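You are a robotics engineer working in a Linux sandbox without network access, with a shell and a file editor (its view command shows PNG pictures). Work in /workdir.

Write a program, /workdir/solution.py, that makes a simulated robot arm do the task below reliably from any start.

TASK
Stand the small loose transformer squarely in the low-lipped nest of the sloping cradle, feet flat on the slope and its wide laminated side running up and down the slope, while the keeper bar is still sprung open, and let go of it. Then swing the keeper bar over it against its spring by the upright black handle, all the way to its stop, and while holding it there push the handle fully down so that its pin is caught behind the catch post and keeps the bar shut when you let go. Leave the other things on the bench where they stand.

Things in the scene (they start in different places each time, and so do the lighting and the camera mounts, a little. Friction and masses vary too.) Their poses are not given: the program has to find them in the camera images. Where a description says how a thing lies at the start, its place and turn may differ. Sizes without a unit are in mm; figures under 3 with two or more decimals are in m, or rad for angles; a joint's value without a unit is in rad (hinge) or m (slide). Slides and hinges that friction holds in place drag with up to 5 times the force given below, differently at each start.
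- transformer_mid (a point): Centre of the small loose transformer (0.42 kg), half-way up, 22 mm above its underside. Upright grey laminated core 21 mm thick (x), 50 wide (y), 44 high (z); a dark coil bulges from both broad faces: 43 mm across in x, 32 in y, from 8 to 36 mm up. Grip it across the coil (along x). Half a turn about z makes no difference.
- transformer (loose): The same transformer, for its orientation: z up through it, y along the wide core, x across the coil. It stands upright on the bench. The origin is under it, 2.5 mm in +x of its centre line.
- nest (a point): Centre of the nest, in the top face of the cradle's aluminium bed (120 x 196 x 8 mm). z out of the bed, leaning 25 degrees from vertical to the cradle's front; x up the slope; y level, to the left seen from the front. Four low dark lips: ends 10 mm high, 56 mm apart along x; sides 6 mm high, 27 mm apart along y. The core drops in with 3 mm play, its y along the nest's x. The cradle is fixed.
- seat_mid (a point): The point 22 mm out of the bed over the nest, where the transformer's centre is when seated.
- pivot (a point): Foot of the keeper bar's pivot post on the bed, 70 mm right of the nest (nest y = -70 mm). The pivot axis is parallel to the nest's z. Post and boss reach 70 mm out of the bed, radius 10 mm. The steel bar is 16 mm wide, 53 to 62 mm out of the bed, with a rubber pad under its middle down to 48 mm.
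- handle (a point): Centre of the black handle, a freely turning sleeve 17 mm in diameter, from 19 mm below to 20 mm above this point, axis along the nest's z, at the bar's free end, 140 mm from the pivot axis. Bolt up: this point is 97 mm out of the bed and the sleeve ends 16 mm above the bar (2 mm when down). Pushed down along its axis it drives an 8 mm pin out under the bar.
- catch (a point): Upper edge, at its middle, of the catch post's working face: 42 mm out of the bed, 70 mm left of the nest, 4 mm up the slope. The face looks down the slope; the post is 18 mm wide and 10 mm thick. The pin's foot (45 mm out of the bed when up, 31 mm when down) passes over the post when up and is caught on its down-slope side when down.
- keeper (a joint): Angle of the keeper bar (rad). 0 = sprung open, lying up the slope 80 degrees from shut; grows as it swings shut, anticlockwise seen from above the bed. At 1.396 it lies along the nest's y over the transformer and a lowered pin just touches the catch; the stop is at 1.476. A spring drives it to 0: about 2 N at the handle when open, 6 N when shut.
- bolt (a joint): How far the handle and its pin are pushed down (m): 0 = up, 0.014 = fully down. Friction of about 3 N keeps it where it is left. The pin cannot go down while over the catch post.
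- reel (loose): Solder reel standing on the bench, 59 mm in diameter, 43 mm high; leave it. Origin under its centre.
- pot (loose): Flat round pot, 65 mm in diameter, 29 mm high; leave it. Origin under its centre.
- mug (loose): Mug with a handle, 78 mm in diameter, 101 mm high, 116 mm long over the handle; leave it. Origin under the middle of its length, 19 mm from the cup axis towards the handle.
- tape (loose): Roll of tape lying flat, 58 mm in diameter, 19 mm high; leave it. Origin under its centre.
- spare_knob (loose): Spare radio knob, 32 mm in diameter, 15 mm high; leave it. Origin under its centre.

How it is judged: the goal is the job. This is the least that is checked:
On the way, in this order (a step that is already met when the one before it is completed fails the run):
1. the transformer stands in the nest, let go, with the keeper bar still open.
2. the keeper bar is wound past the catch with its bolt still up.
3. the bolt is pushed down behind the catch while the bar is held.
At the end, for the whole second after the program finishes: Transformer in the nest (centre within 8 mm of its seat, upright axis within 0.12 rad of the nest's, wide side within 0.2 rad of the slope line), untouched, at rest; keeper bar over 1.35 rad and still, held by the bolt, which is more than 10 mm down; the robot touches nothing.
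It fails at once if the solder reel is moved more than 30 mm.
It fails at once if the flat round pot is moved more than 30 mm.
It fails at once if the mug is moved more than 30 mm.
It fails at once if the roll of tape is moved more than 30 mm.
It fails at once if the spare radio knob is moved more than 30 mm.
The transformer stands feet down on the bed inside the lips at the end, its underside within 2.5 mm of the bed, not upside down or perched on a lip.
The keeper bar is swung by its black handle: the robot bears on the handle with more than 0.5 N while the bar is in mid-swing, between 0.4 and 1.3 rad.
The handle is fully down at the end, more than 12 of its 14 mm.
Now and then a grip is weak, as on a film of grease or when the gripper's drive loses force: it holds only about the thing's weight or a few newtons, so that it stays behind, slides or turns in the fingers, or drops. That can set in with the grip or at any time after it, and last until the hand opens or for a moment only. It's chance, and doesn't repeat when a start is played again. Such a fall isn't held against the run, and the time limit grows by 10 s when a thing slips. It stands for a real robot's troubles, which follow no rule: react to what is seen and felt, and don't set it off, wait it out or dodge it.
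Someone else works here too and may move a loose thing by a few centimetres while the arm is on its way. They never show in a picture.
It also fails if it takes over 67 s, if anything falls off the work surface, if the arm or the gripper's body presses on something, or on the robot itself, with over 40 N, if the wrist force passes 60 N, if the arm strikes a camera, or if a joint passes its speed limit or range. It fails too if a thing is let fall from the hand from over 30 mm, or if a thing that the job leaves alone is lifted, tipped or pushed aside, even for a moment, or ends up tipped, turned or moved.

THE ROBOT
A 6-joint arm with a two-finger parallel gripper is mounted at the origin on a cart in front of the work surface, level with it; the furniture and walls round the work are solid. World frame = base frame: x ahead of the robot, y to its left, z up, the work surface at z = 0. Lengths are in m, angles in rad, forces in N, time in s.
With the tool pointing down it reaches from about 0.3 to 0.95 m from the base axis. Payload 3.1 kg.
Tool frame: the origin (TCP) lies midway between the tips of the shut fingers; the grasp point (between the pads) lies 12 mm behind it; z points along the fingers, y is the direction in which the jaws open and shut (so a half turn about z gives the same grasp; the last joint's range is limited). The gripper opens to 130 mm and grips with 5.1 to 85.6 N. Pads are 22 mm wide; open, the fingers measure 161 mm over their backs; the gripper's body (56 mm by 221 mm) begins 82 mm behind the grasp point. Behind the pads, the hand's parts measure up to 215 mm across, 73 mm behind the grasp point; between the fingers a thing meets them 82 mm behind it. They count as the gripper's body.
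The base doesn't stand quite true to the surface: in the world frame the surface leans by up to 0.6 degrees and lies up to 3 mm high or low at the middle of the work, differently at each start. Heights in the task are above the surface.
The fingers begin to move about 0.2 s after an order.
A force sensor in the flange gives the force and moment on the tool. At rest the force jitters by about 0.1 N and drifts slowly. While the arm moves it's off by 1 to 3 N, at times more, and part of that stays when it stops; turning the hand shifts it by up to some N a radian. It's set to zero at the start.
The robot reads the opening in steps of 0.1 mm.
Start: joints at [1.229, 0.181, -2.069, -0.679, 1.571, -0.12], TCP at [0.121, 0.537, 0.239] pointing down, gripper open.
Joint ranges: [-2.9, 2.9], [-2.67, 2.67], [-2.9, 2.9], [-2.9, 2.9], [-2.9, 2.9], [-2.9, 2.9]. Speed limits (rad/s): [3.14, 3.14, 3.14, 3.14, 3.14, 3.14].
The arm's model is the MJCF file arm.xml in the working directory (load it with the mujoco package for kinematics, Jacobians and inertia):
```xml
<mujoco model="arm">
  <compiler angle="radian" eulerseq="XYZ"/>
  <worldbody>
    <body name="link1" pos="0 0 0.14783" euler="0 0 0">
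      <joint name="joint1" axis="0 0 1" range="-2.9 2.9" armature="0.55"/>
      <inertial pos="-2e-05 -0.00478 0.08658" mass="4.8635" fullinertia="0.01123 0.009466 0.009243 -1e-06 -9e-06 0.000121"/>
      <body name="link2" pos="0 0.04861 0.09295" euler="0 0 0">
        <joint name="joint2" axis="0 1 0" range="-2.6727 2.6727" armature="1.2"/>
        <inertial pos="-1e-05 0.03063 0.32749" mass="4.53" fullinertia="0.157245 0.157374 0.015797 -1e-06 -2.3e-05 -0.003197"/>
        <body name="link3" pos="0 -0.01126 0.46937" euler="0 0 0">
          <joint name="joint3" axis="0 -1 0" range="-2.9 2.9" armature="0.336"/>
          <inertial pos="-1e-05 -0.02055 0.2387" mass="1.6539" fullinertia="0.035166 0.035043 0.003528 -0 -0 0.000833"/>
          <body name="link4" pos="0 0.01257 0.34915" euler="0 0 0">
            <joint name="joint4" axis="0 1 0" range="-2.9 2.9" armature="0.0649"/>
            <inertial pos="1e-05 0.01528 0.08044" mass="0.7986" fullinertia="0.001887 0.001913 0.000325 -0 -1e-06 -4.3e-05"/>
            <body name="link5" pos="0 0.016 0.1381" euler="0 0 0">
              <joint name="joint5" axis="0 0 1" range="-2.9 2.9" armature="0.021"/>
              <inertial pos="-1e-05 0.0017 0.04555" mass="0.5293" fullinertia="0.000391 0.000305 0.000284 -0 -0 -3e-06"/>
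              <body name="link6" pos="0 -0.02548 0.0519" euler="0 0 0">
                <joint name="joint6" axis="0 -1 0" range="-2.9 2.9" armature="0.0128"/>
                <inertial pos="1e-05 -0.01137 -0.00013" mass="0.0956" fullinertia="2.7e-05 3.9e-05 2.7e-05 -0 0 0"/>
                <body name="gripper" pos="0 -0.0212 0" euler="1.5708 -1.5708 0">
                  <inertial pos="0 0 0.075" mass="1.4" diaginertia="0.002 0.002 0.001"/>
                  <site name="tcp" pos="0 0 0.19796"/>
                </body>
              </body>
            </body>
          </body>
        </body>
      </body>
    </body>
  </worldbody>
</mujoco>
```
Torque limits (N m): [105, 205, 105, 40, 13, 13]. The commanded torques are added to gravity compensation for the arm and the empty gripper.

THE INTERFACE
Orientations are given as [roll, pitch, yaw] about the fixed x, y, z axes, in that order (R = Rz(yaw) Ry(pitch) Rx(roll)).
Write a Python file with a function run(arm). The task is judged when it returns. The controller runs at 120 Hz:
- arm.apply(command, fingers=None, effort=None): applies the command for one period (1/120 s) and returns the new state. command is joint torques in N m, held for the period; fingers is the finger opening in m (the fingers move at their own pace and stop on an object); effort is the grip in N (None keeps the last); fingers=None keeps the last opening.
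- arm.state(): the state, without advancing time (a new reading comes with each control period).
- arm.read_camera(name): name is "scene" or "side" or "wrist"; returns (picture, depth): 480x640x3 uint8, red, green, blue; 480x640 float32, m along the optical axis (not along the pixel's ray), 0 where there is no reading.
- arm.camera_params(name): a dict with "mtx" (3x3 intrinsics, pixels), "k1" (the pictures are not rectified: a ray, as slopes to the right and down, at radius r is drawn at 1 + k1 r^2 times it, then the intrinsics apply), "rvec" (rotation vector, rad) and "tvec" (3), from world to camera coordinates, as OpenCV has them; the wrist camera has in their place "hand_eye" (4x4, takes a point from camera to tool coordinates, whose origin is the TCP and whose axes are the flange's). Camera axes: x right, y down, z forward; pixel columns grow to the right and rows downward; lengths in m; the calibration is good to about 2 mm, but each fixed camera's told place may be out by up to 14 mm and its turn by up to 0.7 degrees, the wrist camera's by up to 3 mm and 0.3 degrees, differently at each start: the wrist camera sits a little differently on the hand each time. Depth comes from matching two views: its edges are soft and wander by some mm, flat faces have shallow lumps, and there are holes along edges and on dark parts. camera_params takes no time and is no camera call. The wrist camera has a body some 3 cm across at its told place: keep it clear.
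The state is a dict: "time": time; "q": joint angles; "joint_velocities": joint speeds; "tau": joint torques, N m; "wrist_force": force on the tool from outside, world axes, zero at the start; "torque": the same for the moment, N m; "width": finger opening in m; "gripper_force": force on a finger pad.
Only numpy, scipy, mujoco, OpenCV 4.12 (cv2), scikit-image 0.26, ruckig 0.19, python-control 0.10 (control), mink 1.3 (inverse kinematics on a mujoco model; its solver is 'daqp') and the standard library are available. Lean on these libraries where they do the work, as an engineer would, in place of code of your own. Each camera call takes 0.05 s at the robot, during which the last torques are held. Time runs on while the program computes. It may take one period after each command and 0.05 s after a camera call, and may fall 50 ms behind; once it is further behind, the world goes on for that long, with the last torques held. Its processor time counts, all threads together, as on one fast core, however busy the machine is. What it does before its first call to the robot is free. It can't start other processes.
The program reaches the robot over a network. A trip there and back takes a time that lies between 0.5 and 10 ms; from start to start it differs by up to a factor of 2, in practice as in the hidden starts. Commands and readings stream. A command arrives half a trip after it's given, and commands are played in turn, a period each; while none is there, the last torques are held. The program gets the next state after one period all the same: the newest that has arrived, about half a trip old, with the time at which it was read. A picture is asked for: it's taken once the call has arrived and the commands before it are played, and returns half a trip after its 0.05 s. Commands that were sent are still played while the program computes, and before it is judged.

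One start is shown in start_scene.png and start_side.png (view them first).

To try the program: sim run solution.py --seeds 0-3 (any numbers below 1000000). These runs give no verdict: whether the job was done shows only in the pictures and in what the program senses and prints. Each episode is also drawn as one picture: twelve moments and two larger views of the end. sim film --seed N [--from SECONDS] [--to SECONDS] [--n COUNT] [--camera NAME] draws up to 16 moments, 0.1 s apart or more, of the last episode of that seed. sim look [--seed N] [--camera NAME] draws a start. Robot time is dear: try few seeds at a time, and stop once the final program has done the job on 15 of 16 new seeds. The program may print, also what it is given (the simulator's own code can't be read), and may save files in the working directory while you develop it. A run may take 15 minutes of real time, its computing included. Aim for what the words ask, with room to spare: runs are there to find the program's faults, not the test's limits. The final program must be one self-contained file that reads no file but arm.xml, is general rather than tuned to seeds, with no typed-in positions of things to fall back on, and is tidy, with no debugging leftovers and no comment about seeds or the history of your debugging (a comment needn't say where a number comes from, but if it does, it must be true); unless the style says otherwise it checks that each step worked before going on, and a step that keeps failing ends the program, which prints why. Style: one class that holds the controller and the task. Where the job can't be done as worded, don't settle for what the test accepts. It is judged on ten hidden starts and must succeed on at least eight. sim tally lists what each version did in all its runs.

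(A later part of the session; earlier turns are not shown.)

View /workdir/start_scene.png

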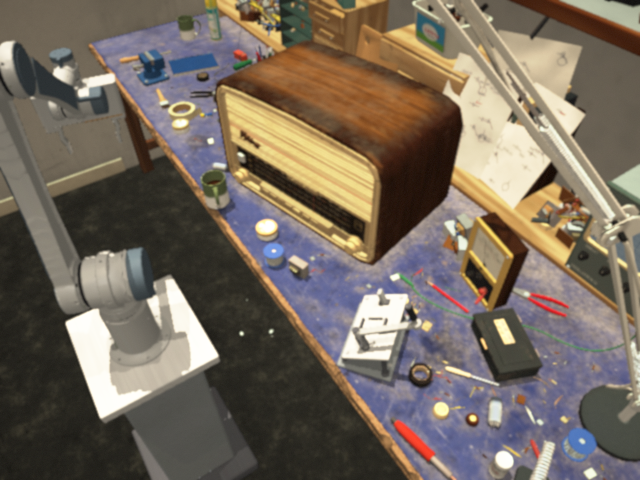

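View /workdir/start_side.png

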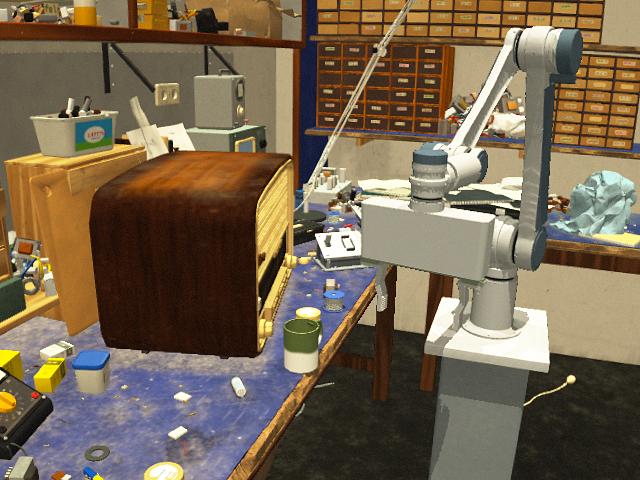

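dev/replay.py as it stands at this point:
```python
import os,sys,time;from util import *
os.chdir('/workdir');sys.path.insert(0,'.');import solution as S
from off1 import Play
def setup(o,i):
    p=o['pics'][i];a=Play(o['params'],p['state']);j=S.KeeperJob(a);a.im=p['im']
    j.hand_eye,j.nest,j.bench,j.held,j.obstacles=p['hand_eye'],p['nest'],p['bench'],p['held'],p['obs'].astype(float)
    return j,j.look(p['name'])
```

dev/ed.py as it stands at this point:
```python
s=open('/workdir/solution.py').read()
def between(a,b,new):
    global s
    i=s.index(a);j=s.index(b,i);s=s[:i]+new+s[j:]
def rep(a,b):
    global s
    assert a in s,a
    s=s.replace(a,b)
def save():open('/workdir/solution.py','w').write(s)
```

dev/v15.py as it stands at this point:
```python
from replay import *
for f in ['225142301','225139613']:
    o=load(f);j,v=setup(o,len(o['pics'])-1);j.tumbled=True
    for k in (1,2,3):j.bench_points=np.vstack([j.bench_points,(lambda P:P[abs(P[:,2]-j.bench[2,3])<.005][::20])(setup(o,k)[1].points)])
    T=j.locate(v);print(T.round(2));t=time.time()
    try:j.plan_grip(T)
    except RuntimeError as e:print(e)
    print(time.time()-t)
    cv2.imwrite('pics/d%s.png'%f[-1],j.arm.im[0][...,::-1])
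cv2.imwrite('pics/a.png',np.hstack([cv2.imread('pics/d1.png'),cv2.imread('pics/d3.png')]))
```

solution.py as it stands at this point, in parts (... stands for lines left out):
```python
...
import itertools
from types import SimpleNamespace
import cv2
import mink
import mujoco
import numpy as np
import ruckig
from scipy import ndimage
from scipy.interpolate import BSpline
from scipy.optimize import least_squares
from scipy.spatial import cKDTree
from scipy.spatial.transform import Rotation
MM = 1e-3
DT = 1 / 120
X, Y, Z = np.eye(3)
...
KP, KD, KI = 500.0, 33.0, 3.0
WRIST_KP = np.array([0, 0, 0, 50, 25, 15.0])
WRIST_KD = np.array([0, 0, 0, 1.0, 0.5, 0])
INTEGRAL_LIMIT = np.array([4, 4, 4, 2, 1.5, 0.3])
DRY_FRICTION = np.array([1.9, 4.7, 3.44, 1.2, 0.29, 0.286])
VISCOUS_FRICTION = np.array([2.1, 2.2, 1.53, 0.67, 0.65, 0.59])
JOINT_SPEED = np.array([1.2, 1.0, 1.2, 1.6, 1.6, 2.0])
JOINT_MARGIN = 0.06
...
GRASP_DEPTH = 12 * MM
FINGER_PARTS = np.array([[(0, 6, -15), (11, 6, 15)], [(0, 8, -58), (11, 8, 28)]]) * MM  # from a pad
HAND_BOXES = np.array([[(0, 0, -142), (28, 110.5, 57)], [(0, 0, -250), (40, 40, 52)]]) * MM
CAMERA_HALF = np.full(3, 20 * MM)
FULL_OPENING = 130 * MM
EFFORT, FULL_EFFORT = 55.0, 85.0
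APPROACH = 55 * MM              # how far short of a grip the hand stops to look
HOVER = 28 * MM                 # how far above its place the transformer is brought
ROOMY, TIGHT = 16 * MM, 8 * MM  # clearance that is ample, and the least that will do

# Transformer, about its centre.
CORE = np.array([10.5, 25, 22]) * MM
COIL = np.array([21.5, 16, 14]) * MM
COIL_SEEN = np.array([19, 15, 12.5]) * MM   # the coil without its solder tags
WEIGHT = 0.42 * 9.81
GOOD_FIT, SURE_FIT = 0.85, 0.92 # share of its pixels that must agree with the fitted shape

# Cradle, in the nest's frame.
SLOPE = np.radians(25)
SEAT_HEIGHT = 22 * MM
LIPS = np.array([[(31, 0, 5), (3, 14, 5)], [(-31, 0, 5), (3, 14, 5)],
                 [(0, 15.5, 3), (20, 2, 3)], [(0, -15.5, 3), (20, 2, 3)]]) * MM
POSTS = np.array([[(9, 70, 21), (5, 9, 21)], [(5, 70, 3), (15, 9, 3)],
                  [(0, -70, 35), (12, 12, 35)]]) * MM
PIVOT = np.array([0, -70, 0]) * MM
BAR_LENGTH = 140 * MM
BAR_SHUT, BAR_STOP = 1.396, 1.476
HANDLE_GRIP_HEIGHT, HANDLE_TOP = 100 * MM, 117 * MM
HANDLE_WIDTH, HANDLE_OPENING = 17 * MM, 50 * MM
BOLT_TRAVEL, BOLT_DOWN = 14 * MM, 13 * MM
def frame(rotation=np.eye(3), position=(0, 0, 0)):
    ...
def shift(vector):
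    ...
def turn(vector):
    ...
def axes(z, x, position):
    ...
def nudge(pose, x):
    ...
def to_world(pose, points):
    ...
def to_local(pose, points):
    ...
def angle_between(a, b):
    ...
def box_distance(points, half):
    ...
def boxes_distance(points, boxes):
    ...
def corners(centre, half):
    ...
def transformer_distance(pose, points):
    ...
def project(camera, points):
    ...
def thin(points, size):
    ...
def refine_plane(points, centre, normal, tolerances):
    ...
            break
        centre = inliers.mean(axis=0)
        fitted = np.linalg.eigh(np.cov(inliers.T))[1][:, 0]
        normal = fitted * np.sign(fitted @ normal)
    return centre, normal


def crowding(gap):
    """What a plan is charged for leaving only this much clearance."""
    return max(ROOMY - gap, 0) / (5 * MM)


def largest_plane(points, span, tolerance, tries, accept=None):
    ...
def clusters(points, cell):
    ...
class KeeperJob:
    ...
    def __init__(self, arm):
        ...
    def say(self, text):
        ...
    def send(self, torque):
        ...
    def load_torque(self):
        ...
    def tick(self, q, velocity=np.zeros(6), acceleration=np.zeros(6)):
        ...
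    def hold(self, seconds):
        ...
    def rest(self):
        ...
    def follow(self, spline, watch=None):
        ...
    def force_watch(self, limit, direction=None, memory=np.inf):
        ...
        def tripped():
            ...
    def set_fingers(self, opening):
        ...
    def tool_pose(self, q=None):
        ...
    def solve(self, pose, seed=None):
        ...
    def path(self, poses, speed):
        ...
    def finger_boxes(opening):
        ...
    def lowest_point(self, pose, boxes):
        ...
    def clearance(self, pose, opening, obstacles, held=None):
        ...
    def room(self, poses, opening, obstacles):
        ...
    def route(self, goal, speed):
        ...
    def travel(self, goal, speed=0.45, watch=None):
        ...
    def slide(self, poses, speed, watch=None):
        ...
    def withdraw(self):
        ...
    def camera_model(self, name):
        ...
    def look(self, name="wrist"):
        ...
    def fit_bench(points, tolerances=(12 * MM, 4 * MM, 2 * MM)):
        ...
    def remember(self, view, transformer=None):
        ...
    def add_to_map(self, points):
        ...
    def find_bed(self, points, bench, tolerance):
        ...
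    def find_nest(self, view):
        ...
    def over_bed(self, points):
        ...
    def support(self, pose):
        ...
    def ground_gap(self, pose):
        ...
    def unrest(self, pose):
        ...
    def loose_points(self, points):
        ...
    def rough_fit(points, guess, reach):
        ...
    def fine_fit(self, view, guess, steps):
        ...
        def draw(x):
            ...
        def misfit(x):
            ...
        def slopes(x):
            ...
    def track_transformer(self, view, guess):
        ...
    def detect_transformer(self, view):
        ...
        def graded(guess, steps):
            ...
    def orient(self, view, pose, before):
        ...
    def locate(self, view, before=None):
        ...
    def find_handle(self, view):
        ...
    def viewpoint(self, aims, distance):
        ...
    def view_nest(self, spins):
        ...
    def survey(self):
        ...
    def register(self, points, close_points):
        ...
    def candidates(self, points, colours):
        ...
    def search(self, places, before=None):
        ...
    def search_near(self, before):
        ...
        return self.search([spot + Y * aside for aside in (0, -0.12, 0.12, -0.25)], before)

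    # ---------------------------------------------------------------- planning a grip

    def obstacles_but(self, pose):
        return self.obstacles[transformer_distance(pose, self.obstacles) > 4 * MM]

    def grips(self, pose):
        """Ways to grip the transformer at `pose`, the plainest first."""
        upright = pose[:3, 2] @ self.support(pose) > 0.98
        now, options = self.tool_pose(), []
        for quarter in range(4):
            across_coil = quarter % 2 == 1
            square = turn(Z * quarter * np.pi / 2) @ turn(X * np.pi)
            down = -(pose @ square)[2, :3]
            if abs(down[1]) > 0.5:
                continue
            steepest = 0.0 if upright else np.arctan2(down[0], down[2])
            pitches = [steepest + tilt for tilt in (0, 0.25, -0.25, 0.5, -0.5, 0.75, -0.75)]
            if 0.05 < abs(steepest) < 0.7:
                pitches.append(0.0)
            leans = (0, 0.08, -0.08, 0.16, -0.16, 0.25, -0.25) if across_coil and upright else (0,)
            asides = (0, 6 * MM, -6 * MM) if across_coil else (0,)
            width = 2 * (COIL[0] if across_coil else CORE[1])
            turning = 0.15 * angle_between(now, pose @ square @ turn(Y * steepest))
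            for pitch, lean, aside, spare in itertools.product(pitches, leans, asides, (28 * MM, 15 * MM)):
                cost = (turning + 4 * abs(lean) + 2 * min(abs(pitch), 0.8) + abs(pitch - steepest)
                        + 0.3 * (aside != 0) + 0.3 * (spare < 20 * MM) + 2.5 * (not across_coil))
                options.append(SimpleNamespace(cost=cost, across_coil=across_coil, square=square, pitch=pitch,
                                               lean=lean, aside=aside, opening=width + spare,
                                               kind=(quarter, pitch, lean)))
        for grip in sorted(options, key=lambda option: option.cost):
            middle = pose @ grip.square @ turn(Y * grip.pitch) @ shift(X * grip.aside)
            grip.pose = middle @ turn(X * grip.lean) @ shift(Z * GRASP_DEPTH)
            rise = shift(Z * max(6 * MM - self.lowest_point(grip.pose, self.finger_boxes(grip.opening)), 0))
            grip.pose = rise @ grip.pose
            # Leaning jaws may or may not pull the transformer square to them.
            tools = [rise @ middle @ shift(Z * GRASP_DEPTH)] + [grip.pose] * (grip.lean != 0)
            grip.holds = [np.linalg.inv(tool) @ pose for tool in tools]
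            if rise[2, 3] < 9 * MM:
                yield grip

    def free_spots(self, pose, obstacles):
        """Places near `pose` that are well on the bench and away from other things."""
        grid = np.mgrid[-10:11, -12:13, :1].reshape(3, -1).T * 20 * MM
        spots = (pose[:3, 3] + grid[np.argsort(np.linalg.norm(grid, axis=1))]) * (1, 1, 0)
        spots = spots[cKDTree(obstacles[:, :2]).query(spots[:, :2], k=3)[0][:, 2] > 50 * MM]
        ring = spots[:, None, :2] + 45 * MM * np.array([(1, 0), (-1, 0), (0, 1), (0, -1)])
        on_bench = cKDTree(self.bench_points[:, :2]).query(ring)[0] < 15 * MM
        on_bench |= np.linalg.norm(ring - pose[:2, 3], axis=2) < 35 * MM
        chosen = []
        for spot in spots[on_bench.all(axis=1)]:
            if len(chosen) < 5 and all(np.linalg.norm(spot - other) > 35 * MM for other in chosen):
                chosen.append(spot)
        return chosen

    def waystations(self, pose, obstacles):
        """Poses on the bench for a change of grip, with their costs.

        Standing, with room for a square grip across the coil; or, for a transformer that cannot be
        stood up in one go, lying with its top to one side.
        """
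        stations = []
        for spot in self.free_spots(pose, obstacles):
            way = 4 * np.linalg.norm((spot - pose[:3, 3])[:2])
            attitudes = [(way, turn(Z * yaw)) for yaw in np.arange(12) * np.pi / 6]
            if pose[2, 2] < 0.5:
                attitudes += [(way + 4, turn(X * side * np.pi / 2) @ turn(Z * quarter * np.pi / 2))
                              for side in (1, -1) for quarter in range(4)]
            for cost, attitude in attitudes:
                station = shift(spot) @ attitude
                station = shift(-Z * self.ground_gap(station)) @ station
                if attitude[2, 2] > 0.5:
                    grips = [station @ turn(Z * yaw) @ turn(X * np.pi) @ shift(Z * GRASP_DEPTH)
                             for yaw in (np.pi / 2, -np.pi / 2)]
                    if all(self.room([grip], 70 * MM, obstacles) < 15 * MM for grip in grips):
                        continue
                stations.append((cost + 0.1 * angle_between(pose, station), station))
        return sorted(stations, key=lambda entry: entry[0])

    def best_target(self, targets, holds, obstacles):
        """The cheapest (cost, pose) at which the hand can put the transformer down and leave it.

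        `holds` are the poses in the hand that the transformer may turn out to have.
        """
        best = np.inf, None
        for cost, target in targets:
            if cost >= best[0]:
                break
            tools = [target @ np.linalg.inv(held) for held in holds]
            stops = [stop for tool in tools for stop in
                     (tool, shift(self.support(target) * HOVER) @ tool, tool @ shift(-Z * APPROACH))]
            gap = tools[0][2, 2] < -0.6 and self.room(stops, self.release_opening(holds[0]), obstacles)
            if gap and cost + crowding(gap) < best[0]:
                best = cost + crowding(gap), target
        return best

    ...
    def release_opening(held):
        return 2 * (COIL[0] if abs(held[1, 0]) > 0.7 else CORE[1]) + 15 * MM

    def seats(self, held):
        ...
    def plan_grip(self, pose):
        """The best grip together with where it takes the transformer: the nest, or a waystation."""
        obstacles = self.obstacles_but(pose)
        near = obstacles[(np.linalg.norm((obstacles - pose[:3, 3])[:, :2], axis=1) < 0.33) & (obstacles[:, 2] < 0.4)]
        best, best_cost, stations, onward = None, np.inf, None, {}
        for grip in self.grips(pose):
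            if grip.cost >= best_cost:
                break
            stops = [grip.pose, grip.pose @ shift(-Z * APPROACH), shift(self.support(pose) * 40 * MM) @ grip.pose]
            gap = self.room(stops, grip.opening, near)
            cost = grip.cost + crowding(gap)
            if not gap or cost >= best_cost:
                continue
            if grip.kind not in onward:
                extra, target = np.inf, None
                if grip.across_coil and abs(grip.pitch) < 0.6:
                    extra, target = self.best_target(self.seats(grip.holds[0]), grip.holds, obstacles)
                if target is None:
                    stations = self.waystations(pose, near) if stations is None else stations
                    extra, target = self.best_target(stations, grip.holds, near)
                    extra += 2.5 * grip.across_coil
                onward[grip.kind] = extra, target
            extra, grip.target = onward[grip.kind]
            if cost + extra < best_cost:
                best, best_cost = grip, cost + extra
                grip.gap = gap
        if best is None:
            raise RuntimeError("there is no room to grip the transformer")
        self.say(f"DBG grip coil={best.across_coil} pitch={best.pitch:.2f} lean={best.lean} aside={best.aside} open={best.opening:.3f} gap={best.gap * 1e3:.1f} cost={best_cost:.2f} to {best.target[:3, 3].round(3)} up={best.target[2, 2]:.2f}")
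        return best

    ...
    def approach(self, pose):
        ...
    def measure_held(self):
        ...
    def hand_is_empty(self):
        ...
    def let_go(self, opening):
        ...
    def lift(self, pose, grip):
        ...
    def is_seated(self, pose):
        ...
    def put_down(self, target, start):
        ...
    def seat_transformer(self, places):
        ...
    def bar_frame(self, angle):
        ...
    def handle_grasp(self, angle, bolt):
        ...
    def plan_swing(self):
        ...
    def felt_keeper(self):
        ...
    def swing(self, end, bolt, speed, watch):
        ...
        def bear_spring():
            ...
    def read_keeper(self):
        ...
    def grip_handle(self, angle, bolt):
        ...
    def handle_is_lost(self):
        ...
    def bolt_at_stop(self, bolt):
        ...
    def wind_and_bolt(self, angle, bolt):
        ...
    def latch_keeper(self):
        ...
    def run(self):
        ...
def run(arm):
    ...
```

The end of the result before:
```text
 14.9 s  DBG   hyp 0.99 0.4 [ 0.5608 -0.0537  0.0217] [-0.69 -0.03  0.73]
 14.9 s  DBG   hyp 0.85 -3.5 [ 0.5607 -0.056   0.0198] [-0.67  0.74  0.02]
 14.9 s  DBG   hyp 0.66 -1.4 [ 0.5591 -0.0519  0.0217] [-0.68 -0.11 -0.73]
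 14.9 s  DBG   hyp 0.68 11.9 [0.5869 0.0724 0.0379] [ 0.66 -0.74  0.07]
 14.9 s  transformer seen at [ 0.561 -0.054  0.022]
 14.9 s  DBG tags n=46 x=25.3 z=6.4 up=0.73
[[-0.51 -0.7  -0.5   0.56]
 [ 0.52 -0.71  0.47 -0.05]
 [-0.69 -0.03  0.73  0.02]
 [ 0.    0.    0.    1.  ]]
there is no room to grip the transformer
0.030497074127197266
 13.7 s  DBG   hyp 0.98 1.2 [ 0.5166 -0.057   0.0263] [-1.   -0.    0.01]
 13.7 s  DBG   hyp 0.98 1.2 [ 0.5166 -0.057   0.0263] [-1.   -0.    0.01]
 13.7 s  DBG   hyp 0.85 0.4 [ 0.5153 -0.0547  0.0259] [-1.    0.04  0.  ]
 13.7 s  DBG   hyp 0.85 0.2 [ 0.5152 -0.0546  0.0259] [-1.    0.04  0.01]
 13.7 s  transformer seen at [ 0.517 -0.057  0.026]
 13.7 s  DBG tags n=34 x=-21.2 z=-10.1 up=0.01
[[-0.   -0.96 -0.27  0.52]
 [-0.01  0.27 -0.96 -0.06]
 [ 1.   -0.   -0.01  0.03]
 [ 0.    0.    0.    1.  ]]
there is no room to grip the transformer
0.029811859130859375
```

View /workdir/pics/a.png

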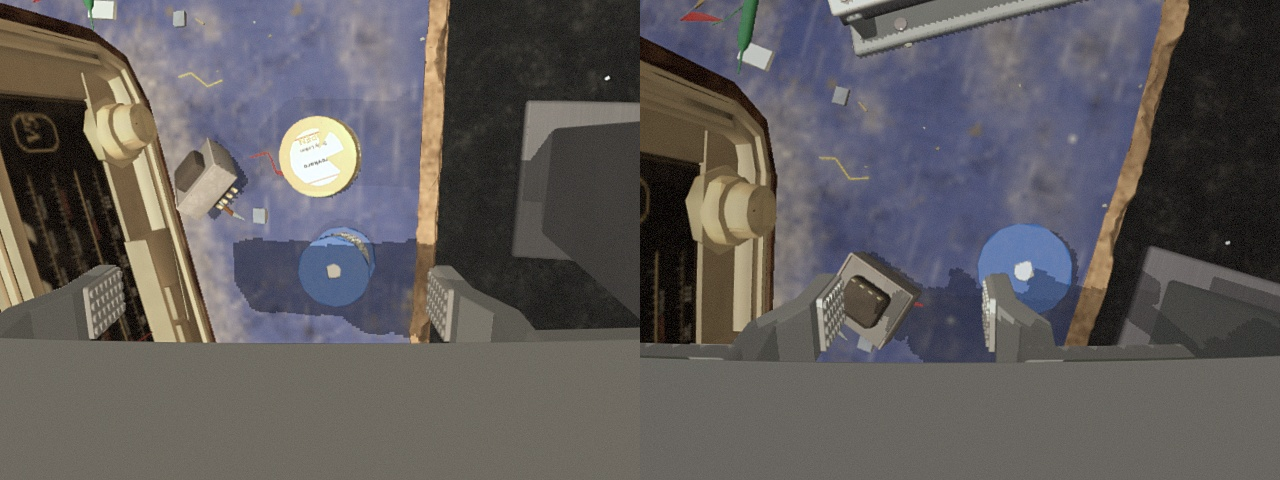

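```bash
cd /workdir/dev; cat > mc.py <<'E'
from replay import *
import collections,io,contextlib,multiprocessing as mp
def world(f):
    o=load(f);j,v=setup(o,4);j.say=lambda t:None;T=j.locate(v);j.obstacles=j.obstacles[S.transformer_distance(T,j.obstacles)>.012]
    g=np.mgrid[.365:.7:.01,-.5:.45:.01,0:1].reshape(3,-1).T;j.bench_points=g;j.reference=j.state['q'];return j
def one(a):
    f,mode,seed=a;j=world(f);rng=np.random.default_rng(seed);out=[]
    while len(out)<25:
        y=rng.uniform(-.15,.23);x=rng.uniform(.395,min(.50-.235*(y-.15),.55))
        if mode=='up':R=S.turn(S.Z*rng.uniform(-.8,.8))
        else:R=S.turn(S.Z*rng.uniform(-3.14,3.14))@S.turn({'lean':S.Y*.76,'coil':S.Y*np.pi/2,'side':S.X*np.pi/2,'down':S.X*np.pi}[mode])
        T=S.shift((x,y,0))@R;T=S.shift(-S.Z*j.ground_gap(T))@T
        if S.transformer_distance(T,j.obstacles).min()<.004 or (np.linalg.norm((j.obstacles-T[:3,3])[:,:2],axis=1)<.025).any():continue
        steps=0;t=time.process_time();T0=T
        try:
            while steps<5:
                g=j.plan_grip(T);steps+=1;T=g.target
                if steps==1:t=time.process_time()-t
                if j.over_bed(T[:3,3]):break
        except RuntimeError:
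            if steps==0:t=time.process_time()-t
            steps=-steps-1
        out.append((mode,steps,t,round(x+.235*(y-.15),3),round(y,2),round(np.arctan2(T0[1,0],T0[0,0]),2)))
    return out
if __name__=='__main__':
    modes=sys.argv[1:]
    R=sum(mp.Pool(4).map(one,[(f,m,k) for m in modes for k,f in enumerate(['224895307','224966336','224958162','224940847'])]),[])
    for m in modes:
        r=[x for x in R if x[0]==m];print(m,sorted(collections.Counter(x[1] for x in r).items()),'t max %.1f mean %.2f'%(max(x[2] for x in r),np.mean([x[2] for x in r])))
        if m=='up':print([tuple(map(float,x[3:]))+(x[1],) for x in r if x[1]<0])
E
OMP_NUM_THREADS=1 python mc.py up lean coil side down
```

```text
up [(-1, 6), (1, 59), (2, 35)] t max 0.9 mean 0.41
[(0.472, 0.22, 0.24, -1), (0.494, 0.02, -0.0, -1), (0.498, 0.18, 0.73, -1), (0.492, 0.15, -0.37, -1), (0.495, 0.04, -0.44, -1), (0.481, 0.16, -0.39, -1)]
lean [(-1, 51), (2, 49)] t max 0.2 mean 0.12
coil [(-1, 45), (2, 9), (3, 22), (5, 24)] t max 0.2 mean 0.13
side [(-1, 43), (2, 4), (3, 18), (5, 35)] t max 0.4 mean 0.20
down [(-2, 1), (-1, 73), (3, 2), (4, 1), (5, 23)] t max 0.4 mean 0.26
```

```bash
cd /workdir/dev; python - <<'E'
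from ed import *
between("    def grips(","    def free_spots(",'''    def grips(self, pose):
        """Ways to grip the transformer at `pose`, the plainest first."""
        upright = pose[:3, 2] @ self.support(pose) > 0.98
        now, options = self.tool_pose(), []
        for axis, sign in itertools.product(range(3), (1, -1)):
            square, across_coil = square_grip(axis, sign), axis == 0
            down = -(pose @ square)[2, :3]
            if abs(down[1]) > 0.5:
                continue
            steepest = 0.0 if upright else np.arctan2(down[0], down[2])
            pitches = [steepest + tilt for tilt in (0, 0.25, -0.25, 0.5, -0.5, 0.75, -0.75)]
            if 0.05 < abs(steepest) < 0.7:
                pitches.append(0.0)
            leans = (0, 0.08, -0.08, 0.16, -0.16, 0.25, -0.25)
            asides = (0, 6 * MM, -6 * MM) if axis != 1 else (0, 3 * MM, -3 * MM)
            turning = 0.15 * angle_between(now, pose @ square @ turn(Y * steepest))
            for pitch, lean, aside, spare in itertools.product(pitches, leans, asides, (28 * MM, 15 * MM)):
                cost = (turning + 4 * abs(lean) + 2 * min(abs(pitch), 0.8) + abs(pitch - steepest)
                        + 0.3 * (aside != 0) + 0.3 * (spare < 20 * MM) + REGRIP_COST * (not across_coil))
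                options.append(SimpleNamespace(cost=cost, across_coil=across_coil, square=square, pitch=pitch,
                                               lean=lean, aside=aside, opening=WIDTHS[axis] + spare,
                                               kind=(axis, sign, pitch, lean)))
        for grip in sorted(options, key=lambda option: option.cost):
            middle = pose @ grip.square @ turn(Y * grip.pitch) @ shift(X * grip.aside)
            grip.pose = middle @ turn(X * grip.lean) @ shift(Z * GRASP_DEPTH)
            rise = shift(Z * max(6 * MM - self.lowest_point(grip.pose, self.finger_boxes(grip.opening)), 0))
            grip.pose = rise @ grip.pose
            # Leaning jaws may or may not pull the transformer square to them.
            tools = [rise @ middle @ shift(Z * GRASP_DEPTH)] + [grip.pose] * (grip.lean != 0)
            grip.holds = [np.linalg.inv(tool) @ pose for tool in tools]
            if rise[2, 3] < 9 * MM:
                yield grip

''')
between("    def waystations(","    def best_target(",'''    def waystations(self, pose, obstacles):
        """Poses on the bench for a change of grip, with their costs, the cheapest first.

        Either standing, with room for a grip across the coil; or, for a transformer that cannot be
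        stood up in one go, lying with room for a slanting grip by which it can.
        """
        rests = [(0, np.eye(4), 0, 0.0)]    # cost, attitude, and the next grip's axis and slant
        if pose[2, 2] < 0.5:
            rests += [(4, turn(side * sign * np.pi / 2), axis, 0.8)
                      for axis, side in enumerate((X, Y)) for sign in (1, -1)]
        stations = []
        for spot, (cost, attitude, axis, slant), yaw in itertools.product(
                self.free_spots(pose, obstacles), rests, np.arange(12) * np.pi / 6):
            station = shift(spot) @ turn(Z * yaw) @ attitude
            station = shift(-Z * self.ground_gap(station)) @ station
            grips = [shift(Z * slant * 3 * MM) @ station @ square_grip(axis, sign) @ turn(Y * pitch)
                     @ shift(Z * GRASP_DEPTH) for sign in (1, -1) for pitch in {slant, -slant}]
            if any(grip[2, 2] < 0 and self.room([grip], WIDTHS[axis] + 28 * MM, obstacles) > 14 * MM
                   for grip in grips):
                way = 4 * np.linalg.norm((spot - pose[:3, 3])[:2]) + 0.1 * angle_between(pose, station)
                stations.append((cost + way, station))
        return sorted(stations, key=lambda entry: entry[0])

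''')
rep("len(chosen) < 5 and all(np.linalg.norm(spot - other) > 35 * MM","len(chosen) < 6 and all(np.linalg.norm(spot - other) > 35 * MM")
rep("return 2 * (COIL[0] if abs(held[1, 0]) > 0.7 else CORE[1]) + 15 * MM","return WIDTHS[np.argmax(np.abs(held[1, :3]))] + 15 * MM")
rep("WEIGHT = 0.42","WIDTHS = 2 * np.maximum(CORE, COIL)\nWEIGHT = 0.42")
rep("2.5 * grip.across_coil","REGRIP_COST * grip.across_coil")
rep("\n# Transformer, about","REGRIP_COST = 2.5               # what a plan is charged for setting the transformer down on the way\n\n# Transformer, about")
rep("def crowding(",'''def square_grip(axis, sign):
    """The hand's attitude in the transformer's frame, with the jaws along one of its axes."""
    along = -X if axis == 2 else -Z
    return axes(along, np.cross(sign * np.eye(3)[axis], along), np.zeros(3))


def crowding(''')
save()
E
OMP_NUM_THREADS=1 python mc.py up lean coil side down; python v15.py | grep -v hyp
```

```text
up [(-1, 2), (1, 59), (2, 39)] t max 1.3 mean 0.48
[(0.498, 0.18, 0.73, -1), (0.492, 0.15, -0.37, -1)]
lean [(-1, 36), (2, 64)] t max 1.5 mean 0.51
coil [(-1, 24), (2, 17), (3, 56), (5, 3)] t max 3.6 mean 2.22
side [(-1, 8), (2, 9), (3, 62), (5, 21)] t max 4.8 mean 2.66
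down [(-1, 93), (3, 7)] t max 3.8 mean 2.24
 14.9 s  transformer seen at [ 0.561 -0.054  0.022]
 14.9 s  DBG tags n=46 x=25.3 z=6.4 up=0.73
[[-0.51 -0.7  -0.5   0.56]
 [ 0.52 -0.71  0.47 -0.05]
 [-0.69 -0.03  0.73  0.02]
 [ 0.    0.    0.    1.  ]]
there is no room to grip the transformer
0.5204269886016846
 13.7 s  transformer seen at [ 0.517 -0.057  0.026]
 13.7 s  DBG tags n=34 x=-21.2 z=-10.1 up=0.01
[[-0.   -0.96 -0.27  0.52]
 [-0.01  0.27 -0.96 -0.06]
 [ 1.   -0.   -0.01  0.03]
 [ 0.    0.    0.    1.  ]]
 13.7 s  DBG grip coil=False pitch=1.08 lean=0.16 aside=0 open=0.078 gap=9.6 cost=10.69 to [ 0.517 -0.057  0.025] up=0.00
2.1444945335388184
```

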